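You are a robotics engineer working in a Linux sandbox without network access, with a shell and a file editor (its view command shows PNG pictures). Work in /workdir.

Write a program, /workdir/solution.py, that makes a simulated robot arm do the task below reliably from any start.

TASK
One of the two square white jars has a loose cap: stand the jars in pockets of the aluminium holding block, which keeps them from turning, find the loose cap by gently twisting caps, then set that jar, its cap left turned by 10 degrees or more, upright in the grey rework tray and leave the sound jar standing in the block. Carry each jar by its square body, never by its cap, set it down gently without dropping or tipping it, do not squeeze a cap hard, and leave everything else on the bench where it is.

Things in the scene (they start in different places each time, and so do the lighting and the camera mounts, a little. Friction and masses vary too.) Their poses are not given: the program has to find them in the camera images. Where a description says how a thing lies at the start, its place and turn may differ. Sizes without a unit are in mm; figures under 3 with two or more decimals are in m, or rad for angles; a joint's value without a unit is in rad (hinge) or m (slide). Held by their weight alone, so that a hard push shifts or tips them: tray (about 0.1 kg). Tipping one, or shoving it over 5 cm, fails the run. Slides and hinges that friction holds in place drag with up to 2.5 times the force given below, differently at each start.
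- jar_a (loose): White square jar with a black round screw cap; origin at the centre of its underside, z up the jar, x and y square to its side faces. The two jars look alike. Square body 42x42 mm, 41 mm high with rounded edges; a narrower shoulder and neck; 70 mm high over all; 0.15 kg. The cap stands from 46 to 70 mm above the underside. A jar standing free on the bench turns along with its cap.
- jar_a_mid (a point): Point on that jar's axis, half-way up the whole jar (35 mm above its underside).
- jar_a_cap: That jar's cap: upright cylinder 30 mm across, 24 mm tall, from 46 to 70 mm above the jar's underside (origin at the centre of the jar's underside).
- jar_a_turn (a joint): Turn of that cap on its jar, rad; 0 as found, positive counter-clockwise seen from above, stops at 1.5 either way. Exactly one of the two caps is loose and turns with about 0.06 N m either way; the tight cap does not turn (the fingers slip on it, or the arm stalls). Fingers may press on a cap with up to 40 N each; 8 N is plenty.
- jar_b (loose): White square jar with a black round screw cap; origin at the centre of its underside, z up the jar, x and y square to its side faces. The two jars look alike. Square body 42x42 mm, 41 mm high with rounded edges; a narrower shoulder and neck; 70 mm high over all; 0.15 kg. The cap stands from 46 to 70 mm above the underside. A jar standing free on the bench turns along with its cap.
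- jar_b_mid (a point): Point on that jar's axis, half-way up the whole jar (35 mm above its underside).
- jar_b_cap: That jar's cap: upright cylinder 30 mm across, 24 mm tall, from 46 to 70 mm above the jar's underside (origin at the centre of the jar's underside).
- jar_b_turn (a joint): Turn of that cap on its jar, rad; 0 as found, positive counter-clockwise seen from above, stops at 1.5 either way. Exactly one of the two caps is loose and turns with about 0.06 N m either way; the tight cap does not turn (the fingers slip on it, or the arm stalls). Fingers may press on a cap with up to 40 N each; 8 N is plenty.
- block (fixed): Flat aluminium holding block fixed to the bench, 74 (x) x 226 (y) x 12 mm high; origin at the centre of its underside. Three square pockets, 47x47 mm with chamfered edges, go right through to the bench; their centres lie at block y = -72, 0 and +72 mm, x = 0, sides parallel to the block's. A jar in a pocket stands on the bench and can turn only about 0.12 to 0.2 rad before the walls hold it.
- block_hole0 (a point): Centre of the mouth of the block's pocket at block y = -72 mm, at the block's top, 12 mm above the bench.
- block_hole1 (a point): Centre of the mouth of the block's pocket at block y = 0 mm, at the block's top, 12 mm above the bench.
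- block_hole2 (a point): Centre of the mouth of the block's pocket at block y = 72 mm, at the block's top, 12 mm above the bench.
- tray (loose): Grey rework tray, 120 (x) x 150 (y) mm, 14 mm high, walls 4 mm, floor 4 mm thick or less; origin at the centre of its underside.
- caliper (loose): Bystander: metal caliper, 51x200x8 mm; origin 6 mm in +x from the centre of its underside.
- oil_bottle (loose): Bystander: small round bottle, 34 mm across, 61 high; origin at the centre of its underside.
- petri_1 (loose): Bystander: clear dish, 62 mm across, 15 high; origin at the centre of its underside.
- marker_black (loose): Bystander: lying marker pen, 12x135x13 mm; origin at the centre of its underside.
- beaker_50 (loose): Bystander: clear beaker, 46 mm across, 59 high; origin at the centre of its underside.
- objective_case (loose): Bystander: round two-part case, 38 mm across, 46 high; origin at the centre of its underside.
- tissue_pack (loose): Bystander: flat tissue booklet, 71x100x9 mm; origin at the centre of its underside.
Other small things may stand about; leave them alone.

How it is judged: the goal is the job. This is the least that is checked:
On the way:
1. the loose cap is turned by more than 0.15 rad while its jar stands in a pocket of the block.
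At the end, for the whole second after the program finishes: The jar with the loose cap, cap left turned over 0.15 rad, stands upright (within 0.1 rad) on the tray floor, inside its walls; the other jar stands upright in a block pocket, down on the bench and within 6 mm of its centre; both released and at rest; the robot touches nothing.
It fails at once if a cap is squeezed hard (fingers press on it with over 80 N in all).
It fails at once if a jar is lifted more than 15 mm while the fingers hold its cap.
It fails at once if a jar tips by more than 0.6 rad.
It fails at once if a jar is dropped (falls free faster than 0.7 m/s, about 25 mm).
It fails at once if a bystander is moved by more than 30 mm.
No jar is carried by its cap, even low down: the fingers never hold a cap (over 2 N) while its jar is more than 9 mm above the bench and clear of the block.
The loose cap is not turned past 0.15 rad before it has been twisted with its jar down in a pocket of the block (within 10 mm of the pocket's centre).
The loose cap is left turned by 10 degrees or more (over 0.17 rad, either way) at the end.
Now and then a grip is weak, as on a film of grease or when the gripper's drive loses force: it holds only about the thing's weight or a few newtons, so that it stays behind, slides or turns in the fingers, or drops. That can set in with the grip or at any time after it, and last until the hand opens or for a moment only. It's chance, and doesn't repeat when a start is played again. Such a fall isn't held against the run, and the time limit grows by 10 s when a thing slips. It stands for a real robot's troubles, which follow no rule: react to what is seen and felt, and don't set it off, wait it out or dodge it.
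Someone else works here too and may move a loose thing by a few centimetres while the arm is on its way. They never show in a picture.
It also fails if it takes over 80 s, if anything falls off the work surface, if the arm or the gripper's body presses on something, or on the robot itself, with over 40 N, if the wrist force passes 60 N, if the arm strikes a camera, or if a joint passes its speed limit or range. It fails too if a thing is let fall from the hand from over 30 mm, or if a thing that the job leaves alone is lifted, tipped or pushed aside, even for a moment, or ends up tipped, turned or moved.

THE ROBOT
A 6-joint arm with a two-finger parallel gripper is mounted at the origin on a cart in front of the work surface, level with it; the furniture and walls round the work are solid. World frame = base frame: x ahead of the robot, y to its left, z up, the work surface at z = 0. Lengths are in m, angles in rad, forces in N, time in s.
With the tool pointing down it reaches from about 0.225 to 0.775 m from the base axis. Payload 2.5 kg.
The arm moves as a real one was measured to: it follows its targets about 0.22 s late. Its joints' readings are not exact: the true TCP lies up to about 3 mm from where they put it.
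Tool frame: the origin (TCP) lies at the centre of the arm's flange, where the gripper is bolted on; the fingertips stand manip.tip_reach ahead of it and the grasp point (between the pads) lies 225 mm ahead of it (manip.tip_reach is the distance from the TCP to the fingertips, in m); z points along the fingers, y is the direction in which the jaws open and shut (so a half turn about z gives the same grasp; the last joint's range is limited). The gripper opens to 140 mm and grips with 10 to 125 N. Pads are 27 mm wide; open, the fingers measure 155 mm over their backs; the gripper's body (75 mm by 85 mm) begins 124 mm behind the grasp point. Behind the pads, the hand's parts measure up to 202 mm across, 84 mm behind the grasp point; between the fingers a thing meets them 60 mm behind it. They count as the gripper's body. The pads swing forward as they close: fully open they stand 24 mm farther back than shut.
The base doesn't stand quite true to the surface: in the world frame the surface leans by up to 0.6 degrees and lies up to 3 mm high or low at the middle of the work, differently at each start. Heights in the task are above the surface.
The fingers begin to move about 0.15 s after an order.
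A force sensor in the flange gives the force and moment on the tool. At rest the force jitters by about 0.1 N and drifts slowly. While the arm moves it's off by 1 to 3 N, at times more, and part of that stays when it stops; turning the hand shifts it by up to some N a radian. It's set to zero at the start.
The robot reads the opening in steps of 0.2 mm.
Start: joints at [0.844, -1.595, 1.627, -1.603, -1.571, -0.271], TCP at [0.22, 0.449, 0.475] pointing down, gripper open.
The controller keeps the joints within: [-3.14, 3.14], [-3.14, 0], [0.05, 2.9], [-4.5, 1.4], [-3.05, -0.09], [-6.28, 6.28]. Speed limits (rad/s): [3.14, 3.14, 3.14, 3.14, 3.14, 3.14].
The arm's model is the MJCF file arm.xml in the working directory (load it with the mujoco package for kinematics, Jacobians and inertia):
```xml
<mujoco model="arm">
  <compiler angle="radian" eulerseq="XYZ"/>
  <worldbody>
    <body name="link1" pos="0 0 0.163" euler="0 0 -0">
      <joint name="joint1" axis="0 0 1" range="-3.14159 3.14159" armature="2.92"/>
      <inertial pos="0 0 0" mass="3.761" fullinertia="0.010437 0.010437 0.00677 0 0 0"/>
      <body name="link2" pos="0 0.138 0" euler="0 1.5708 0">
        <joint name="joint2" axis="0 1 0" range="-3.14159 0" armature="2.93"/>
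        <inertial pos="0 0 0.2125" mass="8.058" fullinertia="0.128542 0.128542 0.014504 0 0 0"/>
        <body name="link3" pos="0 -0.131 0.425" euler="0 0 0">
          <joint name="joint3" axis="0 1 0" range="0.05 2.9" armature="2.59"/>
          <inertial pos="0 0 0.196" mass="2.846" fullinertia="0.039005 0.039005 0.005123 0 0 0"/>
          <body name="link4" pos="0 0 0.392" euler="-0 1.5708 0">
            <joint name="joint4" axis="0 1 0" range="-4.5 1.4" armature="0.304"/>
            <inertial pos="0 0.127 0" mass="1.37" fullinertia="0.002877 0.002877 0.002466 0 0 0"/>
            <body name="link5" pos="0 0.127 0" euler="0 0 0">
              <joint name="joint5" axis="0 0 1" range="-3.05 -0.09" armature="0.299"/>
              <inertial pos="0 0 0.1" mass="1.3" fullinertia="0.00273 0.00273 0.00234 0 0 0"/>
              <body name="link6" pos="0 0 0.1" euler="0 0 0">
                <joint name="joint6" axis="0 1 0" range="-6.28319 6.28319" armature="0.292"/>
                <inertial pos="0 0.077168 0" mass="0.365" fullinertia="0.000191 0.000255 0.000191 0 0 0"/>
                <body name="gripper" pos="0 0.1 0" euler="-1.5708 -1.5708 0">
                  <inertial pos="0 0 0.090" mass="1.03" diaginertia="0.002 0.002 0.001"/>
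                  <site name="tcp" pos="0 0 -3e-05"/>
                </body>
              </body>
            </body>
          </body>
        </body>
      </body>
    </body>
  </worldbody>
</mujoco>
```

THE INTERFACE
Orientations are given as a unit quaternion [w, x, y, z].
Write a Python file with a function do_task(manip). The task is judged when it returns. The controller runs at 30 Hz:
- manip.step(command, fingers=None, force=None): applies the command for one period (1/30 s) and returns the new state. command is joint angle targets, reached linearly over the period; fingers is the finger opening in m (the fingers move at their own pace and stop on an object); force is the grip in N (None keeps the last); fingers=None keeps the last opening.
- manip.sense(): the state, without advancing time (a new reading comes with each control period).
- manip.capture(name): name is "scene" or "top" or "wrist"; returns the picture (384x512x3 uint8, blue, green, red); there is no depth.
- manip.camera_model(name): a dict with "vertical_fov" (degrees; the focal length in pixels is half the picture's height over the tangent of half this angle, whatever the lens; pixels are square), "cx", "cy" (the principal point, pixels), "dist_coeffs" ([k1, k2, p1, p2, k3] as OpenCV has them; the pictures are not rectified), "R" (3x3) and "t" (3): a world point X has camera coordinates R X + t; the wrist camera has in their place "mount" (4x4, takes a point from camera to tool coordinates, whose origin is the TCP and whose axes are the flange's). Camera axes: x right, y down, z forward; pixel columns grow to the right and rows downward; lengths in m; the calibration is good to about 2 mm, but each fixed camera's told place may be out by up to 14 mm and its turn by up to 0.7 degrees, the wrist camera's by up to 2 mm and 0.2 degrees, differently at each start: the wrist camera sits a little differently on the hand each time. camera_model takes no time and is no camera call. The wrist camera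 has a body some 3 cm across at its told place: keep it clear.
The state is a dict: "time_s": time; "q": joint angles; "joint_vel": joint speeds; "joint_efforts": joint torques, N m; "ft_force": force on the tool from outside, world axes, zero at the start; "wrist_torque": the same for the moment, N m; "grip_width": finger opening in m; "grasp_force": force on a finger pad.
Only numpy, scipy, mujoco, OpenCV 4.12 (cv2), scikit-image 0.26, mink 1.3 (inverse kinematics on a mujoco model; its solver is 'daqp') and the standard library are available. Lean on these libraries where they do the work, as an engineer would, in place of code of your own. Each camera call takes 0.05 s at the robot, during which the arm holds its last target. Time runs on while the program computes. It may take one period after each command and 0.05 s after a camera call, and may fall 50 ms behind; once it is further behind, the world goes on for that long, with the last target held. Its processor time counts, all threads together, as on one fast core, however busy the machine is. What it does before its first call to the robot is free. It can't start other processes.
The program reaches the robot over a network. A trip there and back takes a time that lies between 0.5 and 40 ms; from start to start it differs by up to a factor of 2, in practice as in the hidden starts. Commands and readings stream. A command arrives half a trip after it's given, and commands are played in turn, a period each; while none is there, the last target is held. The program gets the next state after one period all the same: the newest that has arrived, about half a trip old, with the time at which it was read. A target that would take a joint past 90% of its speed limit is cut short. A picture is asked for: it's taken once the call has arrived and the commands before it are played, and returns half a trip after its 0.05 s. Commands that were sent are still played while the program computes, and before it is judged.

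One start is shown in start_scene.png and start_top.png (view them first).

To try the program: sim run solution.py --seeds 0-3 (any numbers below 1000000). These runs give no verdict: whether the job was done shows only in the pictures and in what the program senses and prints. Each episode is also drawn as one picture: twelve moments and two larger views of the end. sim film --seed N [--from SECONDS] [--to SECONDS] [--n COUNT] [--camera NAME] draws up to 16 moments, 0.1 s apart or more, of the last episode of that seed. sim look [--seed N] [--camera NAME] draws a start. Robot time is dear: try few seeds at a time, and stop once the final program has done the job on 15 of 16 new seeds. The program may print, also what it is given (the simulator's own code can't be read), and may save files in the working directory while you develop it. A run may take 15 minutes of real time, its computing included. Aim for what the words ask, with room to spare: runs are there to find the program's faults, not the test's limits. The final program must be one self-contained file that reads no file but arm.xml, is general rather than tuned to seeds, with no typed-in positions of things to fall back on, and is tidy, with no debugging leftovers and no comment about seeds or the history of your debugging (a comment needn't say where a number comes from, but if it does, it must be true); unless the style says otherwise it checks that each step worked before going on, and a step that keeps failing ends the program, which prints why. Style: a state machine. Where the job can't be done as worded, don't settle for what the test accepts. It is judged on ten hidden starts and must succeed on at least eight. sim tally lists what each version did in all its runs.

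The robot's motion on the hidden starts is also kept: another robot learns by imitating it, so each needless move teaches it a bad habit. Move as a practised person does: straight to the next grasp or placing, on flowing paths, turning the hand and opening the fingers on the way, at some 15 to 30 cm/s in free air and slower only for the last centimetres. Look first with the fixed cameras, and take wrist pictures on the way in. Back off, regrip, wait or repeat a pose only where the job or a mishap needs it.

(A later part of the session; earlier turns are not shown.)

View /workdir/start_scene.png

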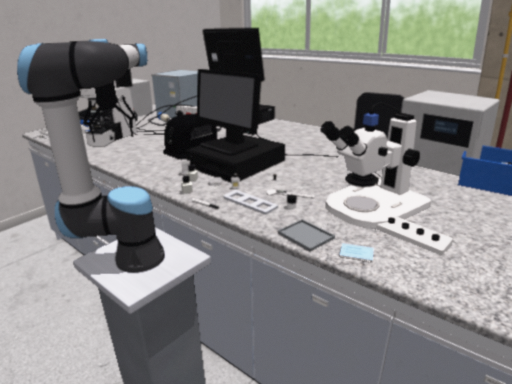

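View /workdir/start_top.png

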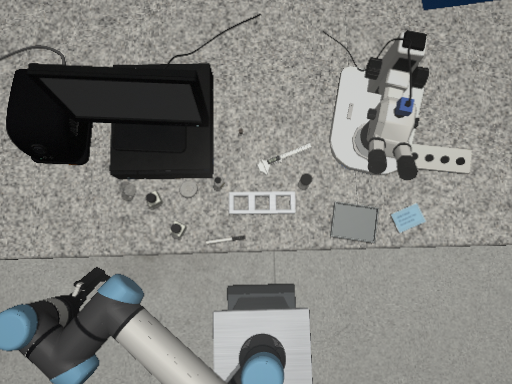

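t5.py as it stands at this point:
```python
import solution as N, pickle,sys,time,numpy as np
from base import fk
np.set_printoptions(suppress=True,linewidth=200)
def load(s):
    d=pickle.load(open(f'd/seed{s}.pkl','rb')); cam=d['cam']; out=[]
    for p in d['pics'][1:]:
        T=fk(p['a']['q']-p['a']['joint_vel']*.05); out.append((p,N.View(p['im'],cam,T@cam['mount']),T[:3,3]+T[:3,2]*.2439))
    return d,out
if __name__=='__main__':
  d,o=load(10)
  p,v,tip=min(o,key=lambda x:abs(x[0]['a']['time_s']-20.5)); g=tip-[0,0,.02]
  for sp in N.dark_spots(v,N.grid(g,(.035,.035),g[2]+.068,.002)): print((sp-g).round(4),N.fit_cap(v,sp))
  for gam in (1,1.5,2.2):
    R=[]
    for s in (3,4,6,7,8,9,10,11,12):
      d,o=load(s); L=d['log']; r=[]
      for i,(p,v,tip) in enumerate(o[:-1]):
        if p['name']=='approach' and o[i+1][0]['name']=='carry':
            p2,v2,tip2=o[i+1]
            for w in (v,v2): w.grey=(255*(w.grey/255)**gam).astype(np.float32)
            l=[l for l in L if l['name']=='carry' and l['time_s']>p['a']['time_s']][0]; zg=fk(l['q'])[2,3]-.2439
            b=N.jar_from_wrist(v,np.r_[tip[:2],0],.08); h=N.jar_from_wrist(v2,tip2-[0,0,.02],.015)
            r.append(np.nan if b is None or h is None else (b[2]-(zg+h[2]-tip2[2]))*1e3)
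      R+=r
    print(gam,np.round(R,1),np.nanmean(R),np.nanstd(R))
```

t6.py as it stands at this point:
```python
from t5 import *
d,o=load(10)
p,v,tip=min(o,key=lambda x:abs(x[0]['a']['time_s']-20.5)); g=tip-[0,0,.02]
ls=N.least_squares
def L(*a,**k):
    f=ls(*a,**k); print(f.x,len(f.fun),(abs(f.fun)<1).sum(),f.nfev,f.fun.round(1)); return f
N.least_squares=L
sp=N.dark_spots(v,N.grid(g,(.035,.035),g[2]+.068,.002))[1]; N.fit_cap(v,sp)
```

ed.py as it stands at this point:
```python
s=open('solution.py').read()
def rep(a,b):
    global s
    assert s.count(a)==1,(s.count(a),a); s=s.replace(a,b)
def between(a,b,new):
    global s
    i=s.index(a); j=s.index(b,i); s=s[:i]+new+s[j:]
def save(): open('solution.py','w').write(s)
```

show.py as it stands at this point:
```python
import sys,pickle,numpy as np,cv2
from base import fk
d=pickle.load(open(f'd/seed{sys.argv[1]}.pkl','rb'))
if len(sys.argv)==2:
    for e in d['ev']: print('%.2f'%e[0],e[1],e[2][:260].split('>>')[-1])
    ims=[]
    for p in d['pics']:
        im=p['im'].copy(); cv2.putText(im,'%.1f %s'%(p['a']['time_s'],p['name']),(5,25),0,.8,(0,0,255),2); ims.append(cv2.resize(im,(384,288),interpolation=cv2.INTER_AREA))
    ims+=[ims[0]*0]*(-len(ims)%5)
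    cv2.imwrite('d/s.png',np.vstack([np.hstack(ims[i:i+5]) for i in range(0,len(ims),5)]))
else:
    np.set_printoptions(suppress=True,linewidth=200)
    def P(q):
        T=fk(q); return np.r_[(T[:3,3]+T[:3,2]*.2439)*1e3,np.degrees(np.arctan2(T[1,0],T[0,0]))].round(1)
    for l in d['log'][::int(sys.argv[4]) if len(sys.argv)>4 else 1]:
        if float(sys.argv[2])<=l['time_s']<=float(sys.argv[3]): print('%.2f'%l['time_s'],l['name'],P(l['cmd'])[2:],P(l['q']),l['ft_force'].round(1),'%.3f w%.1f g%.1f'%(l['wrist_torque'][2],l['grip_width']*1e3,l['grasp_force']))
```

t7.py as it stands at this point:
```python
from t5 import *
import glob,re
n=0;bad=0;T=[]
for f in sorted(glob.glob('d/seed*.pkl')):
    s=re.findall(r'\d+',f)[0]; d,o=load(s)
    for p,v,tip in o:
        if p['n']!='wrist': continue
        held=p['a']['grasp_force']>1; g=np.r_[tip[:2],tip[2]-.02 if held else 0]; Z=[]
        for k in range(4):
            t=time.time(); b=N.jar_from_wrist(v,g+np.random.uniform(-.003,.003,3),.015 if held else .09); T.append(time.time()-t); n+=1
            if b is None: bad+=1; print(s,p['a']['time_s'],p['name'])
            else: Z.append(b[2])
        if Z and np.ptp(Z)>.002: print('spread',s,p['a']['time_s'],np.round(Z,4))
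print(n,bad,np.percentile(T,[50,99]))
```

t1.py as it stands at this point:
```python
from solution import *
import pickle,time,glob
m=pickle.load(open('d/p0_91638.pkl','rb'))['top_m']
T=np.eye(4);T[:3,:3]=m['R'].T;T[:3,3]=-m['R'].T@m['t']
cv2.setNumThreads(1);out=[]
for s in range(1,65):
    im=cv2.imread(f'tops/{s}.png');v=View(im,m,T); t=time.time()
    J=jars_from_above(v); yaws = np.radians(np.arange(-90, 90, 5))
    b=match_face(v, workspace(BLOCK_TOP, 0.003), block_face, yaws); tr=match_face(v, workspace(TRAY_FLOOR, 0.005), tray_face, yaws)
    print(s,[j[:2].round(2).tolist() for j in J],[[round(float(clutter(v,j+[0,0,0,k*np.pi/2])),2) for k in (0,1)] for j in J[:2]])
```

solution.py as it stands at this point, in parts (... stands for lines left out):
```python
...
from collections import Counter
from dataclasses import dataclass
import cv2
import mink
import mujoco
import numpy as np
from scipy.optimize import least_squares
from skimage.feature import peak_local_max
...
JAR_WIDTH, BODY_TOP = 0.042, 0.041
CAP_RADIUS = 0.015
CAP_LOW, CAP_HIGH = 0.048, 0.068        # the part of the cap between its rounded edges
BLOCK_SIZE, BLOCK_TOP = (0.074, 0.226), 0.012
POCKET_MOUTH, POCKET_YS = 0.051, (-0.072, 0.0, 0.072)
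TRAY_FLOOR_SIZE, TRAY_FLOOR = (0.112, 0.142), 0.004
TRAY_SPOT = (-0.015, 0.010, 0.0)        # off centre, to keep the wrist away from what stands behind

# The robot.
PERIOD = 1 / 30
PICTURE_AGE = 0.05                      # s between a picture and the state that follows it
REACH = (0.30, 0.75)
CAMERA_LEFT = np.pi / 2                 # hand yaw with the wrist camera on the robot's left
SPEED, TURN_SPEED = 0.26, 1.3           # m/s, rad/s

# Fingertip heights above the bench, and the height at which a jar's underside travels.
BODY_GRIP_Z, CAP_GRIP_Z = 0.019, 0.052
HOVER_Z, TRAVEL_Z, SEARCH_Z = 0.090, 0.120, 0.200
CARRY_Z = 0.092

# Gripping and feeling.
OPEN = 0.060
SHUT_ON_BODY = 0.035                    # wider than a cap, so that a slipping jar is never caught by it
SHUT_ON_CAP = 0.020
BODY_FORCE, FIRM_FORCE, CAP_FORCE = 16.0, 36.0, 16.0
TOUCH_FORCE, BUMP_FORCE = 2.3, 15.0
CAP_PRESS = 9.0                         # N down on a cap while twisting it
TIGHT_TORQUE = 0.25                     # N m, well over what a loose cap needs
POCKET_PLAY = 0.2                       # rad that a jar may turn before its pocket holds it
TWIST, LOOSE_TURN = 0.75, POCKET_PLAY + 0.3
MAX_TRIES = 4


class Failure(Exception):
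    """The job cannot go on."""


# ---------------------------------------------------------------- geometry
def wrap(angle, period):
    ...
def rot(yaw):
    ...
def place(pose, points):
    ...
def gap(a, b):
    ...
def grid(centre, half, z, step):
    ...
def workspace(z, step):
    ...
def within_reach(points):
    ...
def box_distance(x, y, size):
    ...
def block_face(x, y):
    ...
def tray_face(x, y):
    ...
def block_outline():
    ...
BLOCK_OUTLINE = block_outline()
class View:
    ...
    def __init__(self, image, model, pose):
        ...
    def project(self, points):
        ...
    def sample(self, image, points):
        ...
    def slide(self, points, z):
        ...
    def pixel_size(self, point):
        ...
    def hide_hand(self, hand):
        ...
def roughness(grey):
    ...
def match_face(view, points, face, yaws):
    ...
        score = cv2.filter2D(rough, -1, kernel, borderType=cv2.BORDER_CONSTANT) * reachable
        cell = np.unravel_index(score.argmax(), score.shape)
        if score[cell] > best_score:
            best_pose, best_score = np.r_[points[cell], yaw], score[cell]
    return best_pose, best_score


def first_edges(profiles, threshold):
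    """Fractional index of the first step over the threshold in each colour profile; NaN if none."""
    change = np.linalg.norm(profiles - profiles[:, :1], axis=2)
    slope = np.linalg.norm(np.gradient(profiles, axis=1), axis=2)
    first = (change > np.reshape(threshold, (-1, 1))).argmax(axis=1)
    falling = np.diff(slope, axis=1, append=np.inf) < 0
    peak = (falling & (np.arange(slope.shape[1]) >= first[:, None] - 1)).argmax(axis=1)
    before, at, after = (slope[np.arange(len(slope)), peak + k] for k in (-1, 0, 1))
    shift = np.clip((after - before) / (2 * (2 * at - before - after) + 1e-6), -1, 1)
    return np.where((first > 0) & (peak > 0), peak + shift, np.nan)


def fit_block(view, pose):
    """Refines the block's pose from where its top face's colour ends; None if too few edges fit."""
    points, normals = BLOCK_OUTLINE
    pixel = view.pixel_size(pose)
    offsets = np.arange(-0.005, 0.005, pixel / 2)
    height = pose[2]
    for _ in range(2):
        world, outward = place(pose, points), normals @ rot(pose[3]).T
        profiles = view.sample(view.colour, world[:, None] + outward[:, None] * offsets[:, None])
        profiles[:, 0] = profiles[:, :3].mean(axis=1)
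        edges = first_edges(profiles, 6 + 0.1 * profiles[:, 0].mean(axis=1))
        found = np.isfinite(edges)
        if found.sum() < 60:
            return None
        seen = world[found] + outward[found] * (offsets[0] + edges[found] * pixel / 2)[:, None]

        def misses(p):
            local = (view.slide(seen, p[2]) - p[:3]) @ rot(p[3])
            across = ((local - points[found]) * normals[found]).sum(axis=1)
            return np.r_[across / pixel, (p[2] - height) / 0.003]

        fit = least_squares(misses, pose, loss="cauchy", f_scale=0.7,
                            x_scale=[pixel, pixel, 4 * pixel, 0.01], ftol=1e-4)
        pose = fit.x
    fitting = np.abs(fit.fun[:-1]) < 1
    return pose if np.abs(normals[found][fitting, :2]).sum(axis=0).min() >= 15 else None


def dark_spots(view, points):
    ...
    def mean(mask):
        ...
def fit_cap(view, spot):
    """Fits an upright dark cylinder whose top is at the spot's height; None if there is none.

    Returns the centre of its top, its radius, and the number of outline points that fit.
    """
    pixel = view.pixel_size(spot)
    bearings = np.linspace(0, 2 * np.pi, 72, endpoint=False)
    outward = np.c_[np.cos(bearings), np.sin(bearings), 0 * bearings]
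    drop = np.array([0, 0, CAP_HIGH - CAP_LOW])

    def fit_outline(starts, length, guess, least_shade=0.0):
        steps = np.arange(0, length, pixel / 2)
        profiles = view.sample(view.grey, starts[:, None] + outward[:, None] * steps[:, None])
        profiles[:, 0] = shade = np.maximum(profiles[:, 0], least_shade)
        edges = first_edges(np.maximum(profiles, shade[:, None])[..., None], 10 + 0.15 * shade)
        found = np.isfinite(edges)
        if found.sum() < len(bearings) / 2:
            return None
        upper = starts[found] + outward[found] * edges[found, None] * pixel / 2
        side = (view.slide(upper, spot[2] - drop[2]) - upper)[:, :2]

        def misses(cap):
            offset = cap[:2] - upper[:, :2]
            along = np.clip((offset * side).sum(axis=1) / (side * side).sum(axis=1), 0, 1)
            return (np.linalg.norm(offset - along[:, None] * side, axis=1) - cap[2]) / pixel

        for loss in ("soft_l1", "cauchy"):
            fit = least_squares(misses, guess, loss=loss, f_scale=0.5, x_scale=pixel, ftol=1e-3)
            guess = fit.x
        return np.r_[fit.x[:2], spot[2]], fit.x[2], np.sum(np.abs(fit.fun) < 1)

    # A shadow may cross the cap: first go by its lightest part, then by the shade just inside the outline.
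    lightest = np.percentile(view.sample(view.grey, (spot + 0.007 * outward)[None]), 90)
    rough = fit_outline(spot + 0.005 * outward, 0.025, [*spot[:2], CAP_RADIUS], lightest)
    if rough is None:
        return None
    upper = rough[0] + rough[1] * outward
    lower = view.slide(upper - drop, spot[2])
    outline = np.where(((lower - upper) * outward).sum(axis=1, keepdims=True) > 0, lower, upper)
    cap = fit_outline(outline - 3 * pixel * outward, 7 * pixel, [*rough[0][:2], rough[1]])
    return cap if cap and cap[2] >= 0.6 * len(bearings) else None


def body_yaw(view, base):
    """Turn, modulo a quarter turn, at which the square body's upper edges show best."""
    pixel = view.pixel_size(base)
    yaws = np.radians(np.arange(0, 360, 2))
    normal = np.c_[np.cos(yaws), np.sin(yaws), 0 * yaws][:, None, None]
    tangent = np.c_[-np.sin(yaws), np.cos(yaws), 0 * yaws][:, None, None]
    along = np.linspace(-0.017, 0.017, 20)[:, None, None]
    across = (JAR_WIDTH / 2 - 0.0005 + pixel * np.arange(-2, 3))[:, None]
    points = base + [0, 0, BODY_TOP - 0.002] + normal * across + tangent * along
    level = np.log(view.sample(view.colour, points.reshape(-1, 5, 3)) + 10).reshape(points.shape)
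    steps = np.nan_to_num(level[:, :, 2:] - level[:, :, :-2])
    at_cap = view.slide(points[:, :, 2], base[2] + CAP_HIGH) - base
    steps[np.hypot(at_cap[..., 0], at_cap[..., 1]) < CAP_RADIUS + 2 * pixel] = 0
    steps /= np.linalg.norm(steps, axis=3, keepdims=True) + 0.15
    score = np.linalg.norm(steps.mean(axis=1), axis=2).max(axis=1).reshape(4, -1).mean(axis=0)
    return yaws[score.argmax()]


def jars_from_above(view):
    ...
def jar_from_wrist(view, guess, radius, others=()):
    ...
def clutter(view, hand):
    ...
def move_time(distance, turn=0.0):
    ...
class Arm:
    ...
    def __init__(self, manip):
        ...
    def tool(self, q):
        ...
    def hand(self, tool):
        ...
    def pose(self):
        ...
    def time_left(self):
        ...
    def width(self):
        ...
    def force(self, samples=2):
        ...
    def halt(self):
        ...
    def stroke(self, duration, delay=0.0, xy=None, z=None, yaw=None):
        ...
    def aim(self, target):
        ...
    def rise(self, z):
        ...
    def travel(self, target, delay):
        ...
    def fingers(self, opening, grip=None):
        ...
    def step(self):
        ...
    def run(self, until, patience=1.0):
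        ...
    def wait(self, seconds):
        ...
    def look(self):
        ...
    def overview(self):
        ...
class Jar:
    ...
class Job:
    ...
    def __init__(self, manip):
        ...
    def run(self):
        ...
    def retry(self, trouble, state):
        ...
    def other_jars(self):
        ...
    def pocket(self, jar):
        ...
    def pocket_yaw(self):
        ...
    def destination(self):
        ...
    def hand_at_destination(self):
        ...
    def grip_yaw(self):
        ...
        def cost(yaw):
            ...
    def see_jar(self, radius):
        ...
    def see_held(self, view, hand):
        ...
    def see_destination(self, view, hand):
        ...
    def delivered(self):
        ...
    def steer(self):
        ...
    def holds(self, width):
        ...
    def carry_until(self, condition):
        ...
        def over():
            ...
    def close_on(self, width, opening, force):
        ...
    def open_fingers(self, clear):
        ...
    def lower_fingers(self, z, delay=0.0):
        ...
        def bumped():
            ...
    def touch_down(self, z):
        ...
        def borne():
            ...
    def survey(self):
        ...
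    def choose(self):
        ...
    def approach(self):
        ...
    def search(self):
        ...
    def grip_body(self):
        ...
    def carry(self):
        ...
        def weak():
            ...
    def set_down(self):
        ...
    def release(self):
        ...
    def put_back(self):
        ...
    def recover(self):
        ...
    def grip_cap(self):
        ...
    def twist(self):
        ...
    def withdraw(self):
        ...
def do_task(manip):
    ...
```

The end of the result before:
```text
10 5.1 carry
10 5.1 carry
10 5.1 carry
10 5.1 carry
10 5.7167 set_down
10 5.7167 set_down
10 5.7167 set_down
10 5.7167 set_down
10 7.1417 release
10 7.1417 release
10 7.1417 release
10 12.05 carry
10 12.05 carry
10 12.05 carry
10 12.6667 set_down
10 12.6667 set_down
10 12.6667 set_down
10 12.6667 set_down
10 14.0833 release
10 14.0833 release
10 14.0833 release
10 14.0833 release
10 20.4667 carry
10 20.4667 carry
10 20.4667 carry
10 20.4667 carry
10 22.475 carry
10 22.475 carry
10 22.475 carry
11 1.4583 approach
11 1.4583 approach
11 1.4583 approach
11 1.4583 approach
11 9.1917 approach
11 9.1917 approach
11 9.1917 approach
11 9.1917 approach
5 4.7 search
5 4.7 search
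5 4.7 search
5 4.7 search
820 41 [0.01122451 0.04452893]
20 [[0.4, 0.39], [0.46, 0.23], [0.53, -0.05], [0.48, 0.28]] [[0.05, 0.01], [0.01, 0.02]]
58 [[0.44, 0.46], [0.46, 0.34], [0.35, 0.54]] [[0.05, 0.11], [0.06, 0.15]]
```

```bash
cd /workdir; cat > t6.py <<'E'
from t5 import *
import cv2
ls=N.least_squares
def L(*a,**k):
    f=ls(*a,**k); print(k['loss'],f.x,len(f.fun),(abs(f.fun)<1).sum(),f.nfev); return f
N.least_squares=L
for s,t in ((10,5.1),(10,20.5),(11,1.46),(11,9.19),(5,4.7)):
    d,o=load(s)
    p,v,tip=min(o,key=lambda x:abs(x[0]['a']['time_s']-t)); g=tip-[0,0,.02] if s==10 else np.r_[tip[:2],0]
    print(s,t,g)
    for sp in sorted(N.dark_spots(v,N.grid(g,(.11,.11),g[2]+.068,.002)),key=lambda q:N.gap(q,g))[:1]: print(sp-g,N.fit_cap(v,sp))
    if t==20.5:
        u,w=v.project(sp); print(v.grey[int(w)-40:int(w)+45:4,int(u)-36:int(u)+37:3].astype(int))
E
python t6.py
```

```text
10 5.1 [0.47878749 0.02494932 0.0942116 ]
soft_l1 [0.48056701 0.02786937 0.01333948] 72 17 10
cauchy [0.479226   0.02544712 0.01477752] 72 50 18
soft_l1 [0.4790636  0.02504888 0.01501716] 72 67 6
cauchy [0.47902721 0.02504192 0.01504589] 72 66 3
[0.004 0.004 0.068] (array([0.47902721, 0.02504192, 0.1622116 ]), np.float64(0.015045888777766062), np.int64(66))
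10 20.5 [ 0.48929468 -0.02910554  0.00839063]
soft_l1 [ 0.49130493 -0.02500881  0.01282809] 72 10 10
cauchy [ 0.49192126 -0.02472079  0.01279662] 72 14 6
soft_l1 [ 0.4922738  -0.02480271  0.01258807] 41 19 4
cauchy [ 0.49259313 -0.02473924  0.01253999] 41 24 5
[0.    0.004 0.068] None
[[ 76 148 158 160 161 161 161 162 162 162 163 163 164 162 166 166 166 166 166 168 167 166 166 169 162]
 [ 62 153 162 164 165 167 166 166 165 162 161 161 159 158 160 161 161 160 167 169 167 169 168 167 160]
 [ 24 148 161 166 166 168 166 164 158 156 122  78  71  58  44  56 106 147 157 157 165 168 168 167 161]
 [ 14 139 161 166 167 164 159 151  96  25  12  12  10   8  11  15  10   9  30  96 153 158 168 167 162]
 [ 15 130 160 166 166 158 124  15  10  10  14  11  12   7   9  11  10  14  14  11  60 148 159 166 162]
 [ 11 119 159 166 161 129  20   9  12  14   9  14  13  10  14  14  12  10  10   8   7  36 142 159 162]
 [  6 109 157 164 136  26   8  11  13  13  18  18  14  17  15  17  15  14  13  10  10   8  66 155 163]
 [  9  81 157 162  96  13  14  13  14  15  15  15  17  15  16  12  10  16  17  15  16  13  16 141 163]
 [  8  60 151 198  50  12  18  17  15  13  15  15  17  16  18  13  12  13  16  17  16  14  11  88 159]
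 [  6  39 150 164  19  17  15  12  17  11  17  18  13  16  12  18  16  16  19  14  13  14   9 124 249]
 [ 12  24 178  91  13  16  16  16  15  18  13  16  10  15  14  13  16  17  16  15  15  14  13 140 250]
 [ 11  16 156  72  15  14  13  11  14  14  15  16  15  14  18  14  13  15  15  13  13  15  16  85 250]
 [  8  56 198  88  20  26  16  14  16  14  15  15  18  12  15  11  15  15  15  16  14  13  15 150 250]
 [ 11 232 224  48  38  41  31  16  13  16  14  14  12  14  16  16  12  13  14  15  15  12  11  98 250]
 [ 83 249 239 189  41  45  43  38  37  13  14  11  15  15  12  13  12  14  15  13  14  14  27 223 249]
 [209 249 244 222  44  42  44  42  40  39  43  37  17  21  17  15  15  13  13  14  12  16  56 244 243]
 [246 249 249 242 199  42  42  42  40  40  40  41  39  41  35  30  33  36  35  33  17  54 221 247 245]
 [247 249 249 248 248 213  50  41  39  39  40  40  40  38  40  36  39  39  36  36  63 243 245 246 245]
 [197 197 198 200 211 211 197  80  38  38  36  38  37  37  37  36  39  37  41 114 198 213 206 205 214]
 [147 144 147 164 182 189 194 194 170 125  75  40  35  37  38  43  69 152 187 193 198 194 193 195 195]
 [145 166 190 198 192 193 198 198 181 168 175 181 180 180 184 202 214 209 204 204 205 207 209 208 196]
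 [182 193 195 193 185 176 176 172 170 171 169 166 164 162 169 191 208 204 202 197 192 188 193 197 194]]
11 1.46 [0.34163538 0.33501034 0.        ]
soft_l1 [0.32430648 0.27662766 0.02303976] 42 10 9
cauchy [0.3224053  0.27506623 0.02404428] 42 18 5
[-0.008 -0.048  0.068] None
11 9.19 [0.50980186 0.25576858 0.        ]
soft_l1 [0.4663901  0.28966091 0.01194204] 55 19 8
cauchy [0.46780406 0.29023288 0.01083356] 55 20 12
[-0.038  0.032  0.068] None
5 4.7 [0.39953128 0.24453712 0.        ]
soft_l1 [0.39756683 0.24054028 0.01471999] 72 46 4
cauchy [0.39844646 0.24078511 0.01519611] 72 56 8
soft_l1 [0.39866593 0.24083566 0.01507467] 72 70 4
cauchy [0.398651   0.24083824 0.01505854] 72 70 3
[-0.002 -0.004  0.068] (array([0.398651  , 0.24083824, 0.068     ]), np.float64(0.015058538632691326), np.int64(70))
```

```bash
cd /workdir; python - <<'E'
from ed import *
between("    # A shadow may cross the cap","def body_yaw",'''    def fit_twice(least_shade):
        rough = fit_outline(spot + 0.005 * outward, 0.025, [*spot[:2], CAP_RADIUS], least_shade)
        if rough is None:
            return None
        upper = rough[0] + rough[1] * outward
        lower = view.slide(upper - drop, spot[2])
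        outline = np.where(((lower - upper) * outward).sum(axis=1, keepdims=True) > 0, lower, upper)
        return fit_outline(outline - 3 * pixel * outward, 7 * pixel, [*rough[0][:2], rough[1]])

    # A shadow may cross the cap, so the shade of its lit part is guessed from inside and from outside.
    inside, outside = view.sample(view.grey, spot + np.multiply.outer([0.007, 0.021], outward))
    caps = [fit_twice(shade) for shade in (np.percentile(inside, 90), 0.3 * np.median(np.nan_to_num(outside)))]
    return max((cap for cap in caps if cap and cap[2] >= 0.6 * len(bearings)), key=lambda cap: cap[2], default=None)


''')
save()
E
sed -i "s/held=p\['a'\]\['grasp_force'\]>1;/held=p['a']['grasp_force']>1 and p['a']['grip_width']<.05;/" t7.py
python t7.py; python t1.py | grep -v '^[0-9]* \[\[[^]]*\], \[[^]]*\]\] '
cat > t6.py <<'E'
from t5 import *
for s,t in ((11,1.46),(11,9.19)):
    d,o=load(s)
    p,v,tip=min(o,key=lambda x:abs(x[0]['a']['time_s']-t)); g=np.r_[tip[:2],0]
    for sp in sorted(N.dark_spots(v,N.grid(g,(.11,.11),g[2]+.068,.002)),key=lambda q:N.gap(q,g)): print(s,sp-g,N.fit_cap(v,sp))
E
python t6.py
```

```text
11 1.4583 approach
11 1.4583 approach
11 1.4583 approach
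11 1.4583 approach
11 9.1917 approach
11 9.1917 approach
11 9.1917 approach
11 9.1917 approach
5 4.7 search
820 9 [0.01656413 0.06223496]
20 [[0.4, 0.39], [0.46, 0.23], [0.53, -0.05], [0.48, 0.28]] [[0.05, 0.01], [0.01, 0.02]]
58 [[0.44, 0.46], [0.46, 0.34], [0.35, 0.54]] [[0.05, 0.11], [0.06, 0.15]]
11 [-0.008 -0.048  0.068] None
11 [ 0.054 -0.036  0.068] (array([0.39587164, 0.2986593 , 0.068     ]), np.float64(0.013962392029087537), np.int64(57))
11 [-0.066 -0.046  0.068] None
11 [ 0.    -0.11   0.068] None
11 [-0.056  0.11   0.068] None
11 [-0.088  0.11   0.068] None
11 [-0.038  0.032  0.068] None
11 [ 0.    -0.05   0.068] None
11 [0.012 0.058 0.068] (array([0.52212353, 0.31452733, 0.068     ]), np.float64(0.013563882092038501), np.int64(49))
11 [ 0.094 -0.022  0.068] None
11 [-0.048 -0.086  0.068] None
11 [ 0.    -0.11   0.068] None
11 [0.018 0.11  0.068] None
11 [ 0.094 -0.074  0.068] None
11 [-0.092  0.08   0.068] None
11 [ 0.054 -0.11   0.068] (array([0.56474919, 0.14789967, 0.068     ]), np.float64(0.007225603595175829), np.int64(49))
11 [0.094 0.09  0.068] None
11 [0.098 0.11  0.068] None
```

```bash
cd /workdir; cat > t6.py <<'E'
from t5 import *
import cv2
ls=N.least_squares
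def L(*a,**k):
    f=ls(*a,**k); print(k['loss'],f.x,len(f.fun),(abs(f.fun)<1).sum(),f.nfev); return f
N.least_squares=L
d,o=load(11)
p,v,tip=min(o,key=lambda x:abs(x[0]['a']['time_s']-9.19)); sp=np.r_[tip[:2]+[.012,.058],.068]
N.fit_cap(v,sp);u,w=v.project(sp); print(v.grey[int(w)-28:int(w)+29:2,int(u)-28:int(u)+29:2].astype(int))
E
python t6.py
```

```text
soft_l1 [0.52148729 0.31460179 0.01378165] 72 42 7
cauchy [0.52206916 0.31441879 0.01348896] 72 51 8
soft_l1 [0.52168301 0.31457926 0.01380379] 69 39 4
cauchy [0.52212353 0.31452733 0.01356388] 69 49 6
soft_l1 [0.52115218 0.3143896  0.01420713] 72 53 6
cauchy [0.52109956 0.31429981 0.01423479] 72 55 3
soft_l1 [0.52151021 0.314568   0.01391987] 72 41 4
cauchy [0.52176729 0.31456782 0.01385384] 72 43 6
[[187 190 187 186 217 237 245 247 248 248 248 247 247 247 248 248 248 248 248 247 247 247 248 247 247 247 247 246 238]
 [186 194 196 193 218 239 248 248 248 248 249 249 249 249 249 249 249 249 249 249 249 249 249 249 249 249 249 248 242]
 [183 194 206 206 224 240 247 248 248 247 246 245 244 242 237 232 234 243 246 248 249 248 248 248 248 248 248 247 240]
 [179 184 198 207 230 240 246 247 244 237 231 225 215 206 190 172 158 164 188 216 238 246 248 248 248 248 248 246 240]
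 [170 172 179 193 228 239 240 237 232 214 186 162 141 109  84  55  39  33  44  77 116 194 243 246 247 248 248 246 239]
 [176 166 159 168 218 232 227 206 185 164 125  66  42  32  29  32  29  26  16  14  18  44 155 235 244 246 248 246 240]
 [183 176 162 151 184 204 205 163 109  68  41  32  30  33  31  31  31  31  27  17  12  16  27 125 225 242 247 246 240]
 [193 190 180 159 141 156 165 124  47  26  31  29  31  28  32  31  30  30  31  27  16  15  13  31 137 230 243 246 239]
 [198 200 197 175 131 102  98  57  29  28  30  30  29  29  30  27  29  28  28  28  25  15  12  14  84 190 235 243 238]
 [199 198 190 172 139  84  37  28  28  28  30  28  27  30  31  31  28  29  32  30  29  24  16   9  31 139 220 238 236]
 [192 193 176 148 123  71  31  29  30  30  29  28  28  30  29  30  30  30  29  33  30  25  20  13  15  85 184 233 234]
 [171 176 162 132  87  42  26  25  29  27  27  28  28  29  29  29  28  29  30  29  31  28  24  17  14  58 136 218 230]
 [144 147 139 115  62  27  30  28  27  28  27  27  29  29  25  29  29  29  28  29  30  28  25  14  16  59 124 198 224]
 [123 120 112  95  54  27  28  26  29  27  28  26  29  27  29  28  29  26  28  31  29  29  24  19  15  59 116 188 216]
 [131 120 102  77  47  26  26  28  29  28  26  28  28  28  29  29  31  29  27  30  27  25  24  20  18  58 111 174 208]
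 [146 133 115  85  41  28  29  28  28  26  26  28  27  28  27  26  27  30  28  28  29  29  24  19  28  71 119 170 200]
 [164 145 124  90  51  27  28  27  28  27  27  29  27  27  27  27  28  26  26  29  26  26  25  21  48  88 125 160 196]
 [186 165 145 102  55  28  28  26  27  27  27  31  26  27  28  28  28  26  26  27  28  26  23  29  66 104 139 164 183]
 [206 186 165 146  86  30  24  27  25  29  28  28  27  27  26  27  28  28  27  27  28  23  22  49  90 123 150 166 178]
 [215 202 186 172 138  67  26  23  26  27  26  26  28  28  28  24  28  26  29  27  26  32  55  82 112 140 162 168 164]
 [216 208 200 192 188 142  47  25  25  24  27  24  28  25  25  26  26  25  27  25  34  62  87 114 136 157 169 168 161]
 [218 218 210 203 215 216 154  50  25  24  26  25  24  24  24  27  28  28  28  44  71  96 120 141 157 169 173 170 161]
 [215 219 216 210 209 224 232 167  69  29  26  26  25  24  29  26  26  46  69  85 107 127 144 161 167 170 171 170 160]
 [205 206 208 205 197 199 222 223 170  91  56  42  32  30  44  46  50  71  97 113 123 140 156 161 164 162 166 163 155]
 [194 192 190 189 187 184 188 197 195 174 133  95  73  61  68  79  77  82  94 115 132 139 142 145 142 144 143 146 141]
 [192 185 176 168 168 174 188 194 194 193 189 168 129 108  96  93  97  99  98 106 112 118 122 122 118 119 118 121 123]
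 [196 186 176 163 153 165 186 201 209 211 213 209 184 139 119 110 108 108 103  99 100 105 109 111 108 105 101 106 107]
 [196 193 186 175 165 168 183 200 210 212 214 212 199 157 125 118 111 111 113 110 109 110 112 110 106 100  97  99 102]
 [184 188 192 189 181 179 186 195 205 208 208 209 208 182 133 120 117 114 116 115 118 113 113 111 104  98  96  95 103]]
```

```bash
cd /workdir; python - <<'E'
from ed import *
between("def first_edges","def fit_block",'''def first_edges(profiles, threshold, span):
    """Fractional index of the first edge over the threshold in each colour profile; NaN if none.

    An edge lies half-way up to the level reached within `span` samples, which blur does not shift.
    """
    change = np.nan_to_num(np.linalg.norm(profiles - profiles[:, :1], axis=2))
    first = (change > threshold[:, None]).argmax(axis=1)[:, None]
    index = np.arange(change.shape[1])
    half = np.where(index <= first + span, change, 0).max(axis=1, keepdims=True) / 2
    past = (change > half).argmax(axis=1)[:, None]
    high, low = np.take_along_axis(change, past, 1), np.take_along_axis(change, past - 1, 1)
    return np.where(first > 0, past - (high - half) / (np.abs(high - low) + 1e-6), np.nan)[:, 0]


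''')
rep("6 + 0.1 * profiles[:, 0].mean(axis=1))","6 + 0.1 * profiles[:, 0].mean(axis=1), SB)")
rep("10 + 0.15 * shade)","10 + 0.15 * shade, span)")
rep("def fit_outline(starts, length, guess, least_shade=0.0):","def fit_outline(starts, length, guess, least_shade=0.0):\n        span = SC if pixel<.002 else 3")
rep("MAX_TRIES = 4","MAX_TRIES = 4\nSB=3;SC=8")
rep("7 * pixel, [","9 * pixel, [")
save()
E
cat > t8.py <<'E'
from t5 import *
import old as O
D={s:load(s) for s in (3,4,6,7,8,9,10,11,12)}
def ev(M):
    R=[[],[]];H=[]
    for s,(d,o) in D.items():
      L=d['log']
      for i,(p,v,tip) in enumerate(o[:-1]):
        if p['name']=='approach' and o[i+1][0]['name']=='carry':
            p2,v2,tip2=o[i+2]
            if p2['name']!='carry': p2,v2,tip2=o[i+1]
            l=[l for l in L if l['name']=='carry' and l['time_s']>p['a']['time_s']][0]; zg=fk(l['q'])[2,3]-.2439
            h=M.jar_from_wrist(v2,tip2-[0,0,.02],.015); H.append(np.nan if h is None else zg+h[2]-tip2[2])
            for k in (0,1):
                b=M.jar_from_wrist(o[i-k][1],np.r_[tip[:2],0],.08)
                R[k].append(np.nan if b is None or h is None else (b[2]-H[-1])*1e3)
    for r in R: print('  ',np.round(r,1),round(np.nanmean(r),1),round(np.nanstd(r),1))
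    print('   H',np.nanmean(H)*1e3)
print('old');ev(O)
for N.SC in (4,6,8,11): print(N.SC); ev(N)
import re
for M,sb in ((O,0),(N,2),(N,3),(N,5)):
    N.SB=sb; out=[]
    for s,(d,o) in D.items():
        E=[e for e in d['ev'] if 'see_dest' in e[1]][:4]; P=[]
        for e in E:
            pose=np.array([float(x) for x in re.findall(r'\[([^]]*)\]',e[2])[0].split()])/[1e3,1e3,1e3,57.3]
            p,v,tip=min(o,key=lambda x:abs(x[0]['a']['time_s']-e[0])); T=fk(p['a']['q']); v=N.View(p['im'],d['cam'],np.block([[v.axes,v.origin[:,None]],[0,0,0,1]])); v.hide_hand(np.r_[tip,np.arctan2(T[1,0],T[0,0])])
            f=M.fit_block(v,pose+[.001,-.001,0,.01]); P.append(f if f is not None else pose*np.nan)
        P=np.array(P)*[1e3,1e3,1e3,57.3]; out.append(np.r_[np.nanmax(P,0)-np.nanmin(P,0),np.isnan(P[:,0]).sum(),P[1,2]])
    print(sb,np.mean(out,0).round(2),np.max(out,0).round(2))
E
python t8.py
```

```text
old
   [-1.3 -0.8  0.8 -0.9  1.2 -0.4 -0.5  0.5 -1.9 -1.5 -2.1 -1.   nan -0.1 -2.7 -5.3 -0.6 -1.7] -1.1 1.4
   [-2.5 -1.2  2.2 -4.1  0.6  1.5  0.9 -1.2 -3.2 -2.3  0.7  1.3  4.5 -1.3 -6.6  nan  1.5 -1.7] -0.6 2.6
   H 0.7504654453381517
4
   [-1.6 -1.7 -1.3 -1.4 -0.6 -1.2 -1.8 -0.9 -4.1 -3.6 -2.7 -2.7 -2.2 -2.8 -5.  -8.8 -3.1 -4. ] -2.7 1.9
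   [ -5.2  -0.8  -0.6  -3.7  -3.2   2.    1.2  -1.1  -8.2  -4.2  -2.7  -2.4  -0.6  -5.9 -10.2   nan   0.4  -2.6] -2.8 3.1
   H -0.8814425543367193
6
   [-0.5 -0.4  0.1 -0.7  0.7  0.3 -0.3  0.8 -2.8 -2.5 -1.9 -1.2 -0.5 -1.2 -2.9 -6.5 -1.2 -1.9] -1.3 1.7
   [ -2.7  -1.7   2.   -3.    0.1   2.1   2.3  -0.   -4.7  -1.9   0.9   0.4   1.5  -3.5  -7.  -12.3   2.2  -1. ] -1.5 3.7
   H 0.734428718555994
8
   [-0.3 -0.2  0.6 -0.5  1.2  0.9 -0.2  1.7 -2.4 -2.5 -1.8 -0.5 -0.  -0.7 -2.4 -5.8 -0.5 -1. ] -0.8 1.7
   [-2.1 -2.2  3.8 -3.1  1.8  2.2  2.3  0.8 -3.1 -1.1  2.   1.9  2.4 -2.9 -5.5 -7.9  3.7 -0.5] -0.4 3.2
   H 1.255004088280751
11
   [-0.3 -0.2  0.8 -0.7  1.7  1.2  0.1  2.2 -2.4 -2.6 -2.  -0.4  0.8 -0.5 -2.  -5.7 -0.2 -0.6] -0.6 1.8
   [-1.9 -2.4  4.7 -3.5  3.4  2.8  2.2  1.  -2.6 -1.4  2.8  2.4  2.8 -3.  -4.8 -4.5  4.1 -0.6] 0.1 3.1
   H 1.5948553603969422
0 [ 0.49  1.12  1.48  0.28  0.   11.96] [ 1.11  3.4   3.25  0.8   0.   15.85]
2 [ 0.47  1.31  1.35  0.32  0.   10.43] [ 1.38  4.34  2.38  0.85  0.   13.9 ]
3 [ 0.48  1.18  1.27  0.32  0.   11.15] [ 1.31  3.88  2.13  0.79  0.   15.09]
5 [ 0.56  1.1   1.25  0.31  0.   11.5 ] [ 1.17  2.97  2.24  0.73  0.   15.4 ]
```

```bash
cd /workdir; python - <<'E'
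from ed import *
rep("\nSB=3;SC=8",""); rep(", SB)",", 5)"); rep("\n        span = SC if pixel<.002 else 3",""); rep("0.15 * shade, span)","0.15 * shade, span)")
rep("    drop = np.array([0, 0, CAP_HIGH - CAP_LOW])\n","    drop = np.array([0, 0, CAP_HIGH - CAP_LOW])\n    span = np.clip(0.006 / pixel, 3, 10)\n")
rep("= 0.019, 0.052","= 0.020, 0.052")
save()
E
cat > t9.py <<'E'
from t5 import *
import re
for s in (2,3,4,6,7,8,9,10,11,12):
    d,o=load(s); E=[e for e in d['ev'] if 'see_dest' in e[1]][:4]; P=[];V=[]
    for e in E:
        P.append([float(x) for x in re.findall(r'\[([^]]*)\]',e[2])[0].split()]); p=min(d['pics'],key=lambda p:abs(p['a']['time_s']-e[0]))['a']
        V.append((fk(p['q']+p['joint_vel']*1e-3)-fk(p['q']))[1,3]*1e3)
    print(s,np.round(V,2),'extra age ms',np.polyfit(V,np.array(P)[:,1],1)[0].round(1))
E
python t9.py; python t7.py;  python t1.py | grep -v '^[0-9]* \[\[[^]]*\], \[[^]]*\]\] '
```

```text
2 [-0.19 -0.01 -0.18 -0.01] extra age ms 7.4
3 [-0.17  0.   -0.19 -0.01] extra age ms 3.1
4 [-0.17 -0.01 -0.2  -0.01] extra age ms 2.2
6 [-0.18 -0.   -0.2  -0.01] extra age ms 1.3
7 [-0.17 -0.   -0.2  -0.  ] extra age ms 2.6
8 [-0.17 -0.   -0.19 -0.  ] extra age ms 7.4
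9 [-0.17 -0.01 -0.19 -0.  ] extra age ms 6.8
10 [-0.18 -0.01 -0.19 -0.  ] extra age ms 3.3
11 [-0.18 -0.01 -0.19 -0.01] extra age ms 17.3
12 [-0.18 -0.01 -0.19 -0.  ] extra age ms 1.4
11 1.4583 approach
5 4.7 search
spread 5 4.75 [-0.0055  0.0025  0.003  -0.0049]
820 2 [0.01682496 0.05930493]
20 [[0.4, 0.39], [0.46, 0.23], [0.48, 0.28]] [[0.05, 0.01], [0.01, 0.02]]
25 [[0.49, 0.35], [0.43, 0.29], [0.42, -0.02]] [[0.05, 0.03], [0.01, 0.01]]
42 [[0.47, 0.43], [0.4, 0.28], [0.31, 0.08]] [[0.1, 0.08], [0.04, 0.04]]
58 [[0.44, 0.46], [0.46, 0.34], [0.35, 0.54]] [[0.05, 0.11], [0.06, 0.15]]
```

```bash
cd /workdir; sed -i 's/^PICTURE_AGE = 0.05   /PICTURE_AGE = 0.055  /; s/# s between a picture and the state that follows it/# s from the middle of an exposure to the state that follows it/' solution.py
cat > t10.py <<'E'
from solution import *
import pickle
m=pickle.load(open('d/p0_91638.pkl','rb'))['top_m']
T=np.eye(4);T[:3,:3]=m['R'].T;T[:3,3]=-m['R'].T@m['t']
A=[]
for s in range(1,65):
    v=View(cv2.imread(f'tops/{s}.png'),m,T)
    C=[fit_cap(v,sp) for sp in dark_spots(v, workspace(CAP_HIGH, 0.0025))]
    C=sorted([c for c in C if c],key=lambda c:-c[2]); med=np.median(v.grey[150:240,100:400])
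    J=[(c[0][:2].round(2).tolist(),round(float(c[1])*1e3,1),int(c[2]),round(float(v.sample(v.grey,grid(c[0],(.006,.006),.068,.003)).mean()/med),2)) for c in C if abs(c[1]-.015)<.003]
    A+=[j[1:] for j in J[:2]]
    if len(J)!=2 or J[1][2]<66: print(s,J)
print(np.min(A,0),np.max(A,0))
E
python t10.py
```

```text
13 [([0.4, 0.41], 14.9, 72, 0.35), ([0.43, 0.21], 14.9, 72, 0.42), ([0.34, 0.31], 12.2, 51, 0.59)]
20 [([0.4, 0.39], 14.2, 72, 0.21), ([0.46, 0.23], 14.0, 72, 0.22), ([0.51, -0.1], 17.9, 72, 0.19), ([0.52, -0.05], 17.0, 54, 0.48), ([0.48, 0.28], 15.3, 49, 0.57)]
23 [([0.41, 0.37], 14.2, 72, 0.18), ([0.46, 0.23], 14.2, 72, 0.21), ([0.56, -0.16], 17.9, 72, 0.17)]
24 [([0.51, 0.32], 15.0, 72, 0.23), ([0.4, 0.3], 14.9, 72, 0.24), ([0.58, -0.09], 12.2, 52, 0.65)]
25 [([0.49, 0.35], 14.5, 72, 0.33), ([0.43, 0.29], 14.3, 72, 0.34), ([0.42, -0.02], 15.2, 49, 0.81)]
42 [([0.47, 0.43], 15.1, 72, 0.36), ([0.4, 0.28], 14.9, 72, 0.4), ([0.31, 0.08], 14.6, 46, 0.61)]
45 [([0.36, 0.3], 14.2, 72, 0.19), ([0.44, 0.38], 14.3, 72, 0.18), ([0.52, -0.14], 17.8, 72, 0.16)]
47 [([0.44, 0.39], 15.0, 72, 0.23), ([0.41, 0.21], 15.1, 72, 0.28), ([0.58, 0.38], 12.9, 44, 0.06)]
52 [([0.46, 0.36], 14.1, 72, 0.19), ([0.39, 0.23], 14.0, 72, 0.2), ([0.51, -0.11], 17.7, 72, 0.17)]
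56 [([0.43, 0.3], 14.1, 72, 0.21), ([0.42, 0.38], 14.1, 72, 0.21), ([0.55, -0.13], 17.7, 72, 0.16)]
58 [([0.44, 0.46], 14.8, 72, 0.36), ([0.46, 0.34], 14.9, 72, 0.37), ([0.35, 0.54], 14.1, 54, 0.66)]
[14.   69.    0.17] [15.3  72.    0.46]
```

```bash
cd /workdir; for s in 3 4 6 7 8 9 10 11 12; do echo "== $s"; python show.py $s | awk '/survey  /{print substr($0,length($0)-30)} /twist loose/{f=1} f&&/see_dest|see_jar/'; done; python - <<'E'
import pickle,cv2,numpy as np
ims=[]
for s in (3,4,6,7,8,9,10,11,12):
    d=pickle.load(open(f'/workdir/d/seed{s}.pkl','rb')); P=d['pics']
    ims.append(np.vstack([[p for p in P if p['name']=='carry'][-1]['im'][30:330,90:390],P[-1]['im'][30:330,90:390]]))
ims.append(ims[0]*0)
cv2.imwrite('/workdir/d/s.png',np.vstack([np.hstack(ims[:5]),np.hstack(ims[5:])]))
E
```

View /workdir/d/s.png

```text
== 3
  5.] [ 410. -285.    4.  -10.]
22.08    see_destination False [ 409.8 -273.5    3.1  -10. ] hand [ 411.2 -230.3  110.8   80.8]
22.34    see_destination True [ 407.3 -271.     3.1   -6. ] hand [ 399.3 -256.   110.8   80.1]
22.93    see_destination False [ 407.3 -271.     3.1   -6. ] hand [ 392.8 -259.5   79.9   83.6]
24.64    see_jar True [ 393.6 -259.8    1.6   82. ] hand [ 392.1 -259.2   21.3   84. ] goal [ 392.1 -259.2   21.5   84. ]
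== 4
-10.] [ 455. -320.    4.  -15.]
21.55    see_destination True [ 470.6 -320.8    5.   -15. ] hand [ 459.4 -271.7  115.    75.4]
22.11    see_destination True [ 475.6 -323.3    5.    -7. ] hand [ 457.  -306.8   81.8   75. ]
25.19    see_jar True [ 462.3 -309.7    8.    82. ] hand [ 460.3 -311.4   17.4   83. ] goal [ 460.3 -311.4   17.5   83. ]
== 6
  0.] [ 465. -255.    4.   -5.]
19.16    see_destination True [ 467.6 -244.5    8.    -9. ] hand [ 454.  -205.3  117.3   85.3]
19.74    see_destination True [ 470.1 -242.     8.    -5. ] hand [ 452.7 -232.7   85.3   81.4]
22.77    see_jar True [ 456.5 -230.6    8.9   82. ] hand [ 454.  -230.8   19.9   85. ] goal [ 454.1 -230.8   20.    85. ]
== 7
-10.] [ 435. -240.    4.   10.]
20.77    see_destination False [ 431.6 -238.1    6.4   10. ] hand [ 426.7 -199.2  114.2   98.1]
20.92    see_destination True [ 434.1 -230.6    6.4   14. ] hand [ 419.7 -218.9  114.3   99.4]
21.50    see_destination True [ 429.1 -233.1    6.4    6. ] hand [ 416.4 -225.7   83.7  103.6]
23.29    see_jar True [ 413.2 -225.     4.6    6. ] hand [ 412.2 -225.    24.8   96. ] goal [ 412.2 -225.    25.1   96. ]
== 8
  5.] [ 410. -345.    4.   -5.]
19.51    see_destination False [ 408.6 -339.5    5.3   -5. ] hand [ 400.2 -296.2  113.2   85.2]
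19.66    see_destination False [ 408.6 -339.5    5.3   -5. ] hand [ 396.9 -314.8  113.1   85. ]
19.88    see_destination True [ 416.1 -332.     5.3   -5. ] hand [ 394.9 -325.7  113.    85. ]
20.46    see_destination True [ 413.6 -332.     5.3   -5. ] hand [ 400.6 -321.8   82.5   85. ]
21.92    see_jar True [ 399.7 -320.8    5.6   88. ] hand [ 398.6 -320.9   25.5   85. ] goal [ 398.5 -320.8   25.7   85. ]
== 9
  5.] [ 475. -300.    4.   10.]
19.42    see_destination True [ 468.4 -296.7    3.9   14. ] hand [ 451.8 -260.9  113.5   99.9]
20.03    see_destination True [ 465.9 -296.7    3.9   14. ] hand [ 449.2 -291.8   78.5  103.7]
21.25    see_jar True [ 449.2 -290.8    6.8   12. ] hand [ 446.7 -291.5   26.5  104. ] goal [ 446.7 -291.5   26.9  104. ]
== 10
-10.] [ 425. -250.    4.   10.]
21.89    see_jar True [490.5 -29.2   1.1  86. ] hand [489.8 -29.2  21.   83.1] goal [489.8 -29.2  21.2  83.1]
23.66    see_destination False [ 425.3 -256.3    5.1   10. ] hand [ 422.7 -213.   112.9   99.1]
23.84    see_destination False [ 425.3 -256.3    5.1   10. ] hand [ 413.  -237.3  112.9   99.8]
24.03    see_destination True [ 425.3 -261.3    5.1   10. ] hand [ 409.2 -246.7  112.9  100. ]
24.58    see_destination True [ 422.8 -258.8    5.1    6. ] hand [ 408.6 -253.9   82.3  100. ]
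26.07    see_jar True [ 406.9 -250.4    5.6    8. ] hand [ 406.5 -250.6   24.8   96. ] goal [ 406.4 -250.5   25.    96. ]
== 11
-15.] [ 390. -260.    4.  -10.]
21.61    see_destination False [ 407.4 -264.3    1.3  -10. ] hand [ 405.6 -214.4  109.    79.6]
21.80    see_destination True [ 404.9 -251.8    1.3  -10. ] hand [ 397.9 -240.2  109.    79.9]
22.38    see_destination True [ 404.9 -249.3    1.3  -10. ] hand [ 390.6 -240.2   78.4   80. ]
23.83    see_jar True [ 392.  -237.1    1.3   80. ] hand [ 389.9 -236.1   21.4   80. ] goal [ 389.9 -236.1   21.6   80. ]
== 12
-10.] [ 460. -215.    4.  -10.]
21.36    see_destination False [ 457.7 -223.6    7.   -10. ] hand [ 456.1 -176.5  114.7   80. ]
21.54    see_destination True [ 465.2 -226.1    7.   -10. ] hand [ 448.5 -200.1  114.7   80. ]
22.09    see_destination True [ 465.2 -226.1    7.   -10. ] hand [ 450.6 -213.3   84.1   80. ]
23.54    see_jar True [ 452.3 -213.8    7.5   80. ] hand [ 451.1 -213.5   27.3   80. ] goal [ 451.  -213.5   27.5   80. ]
```

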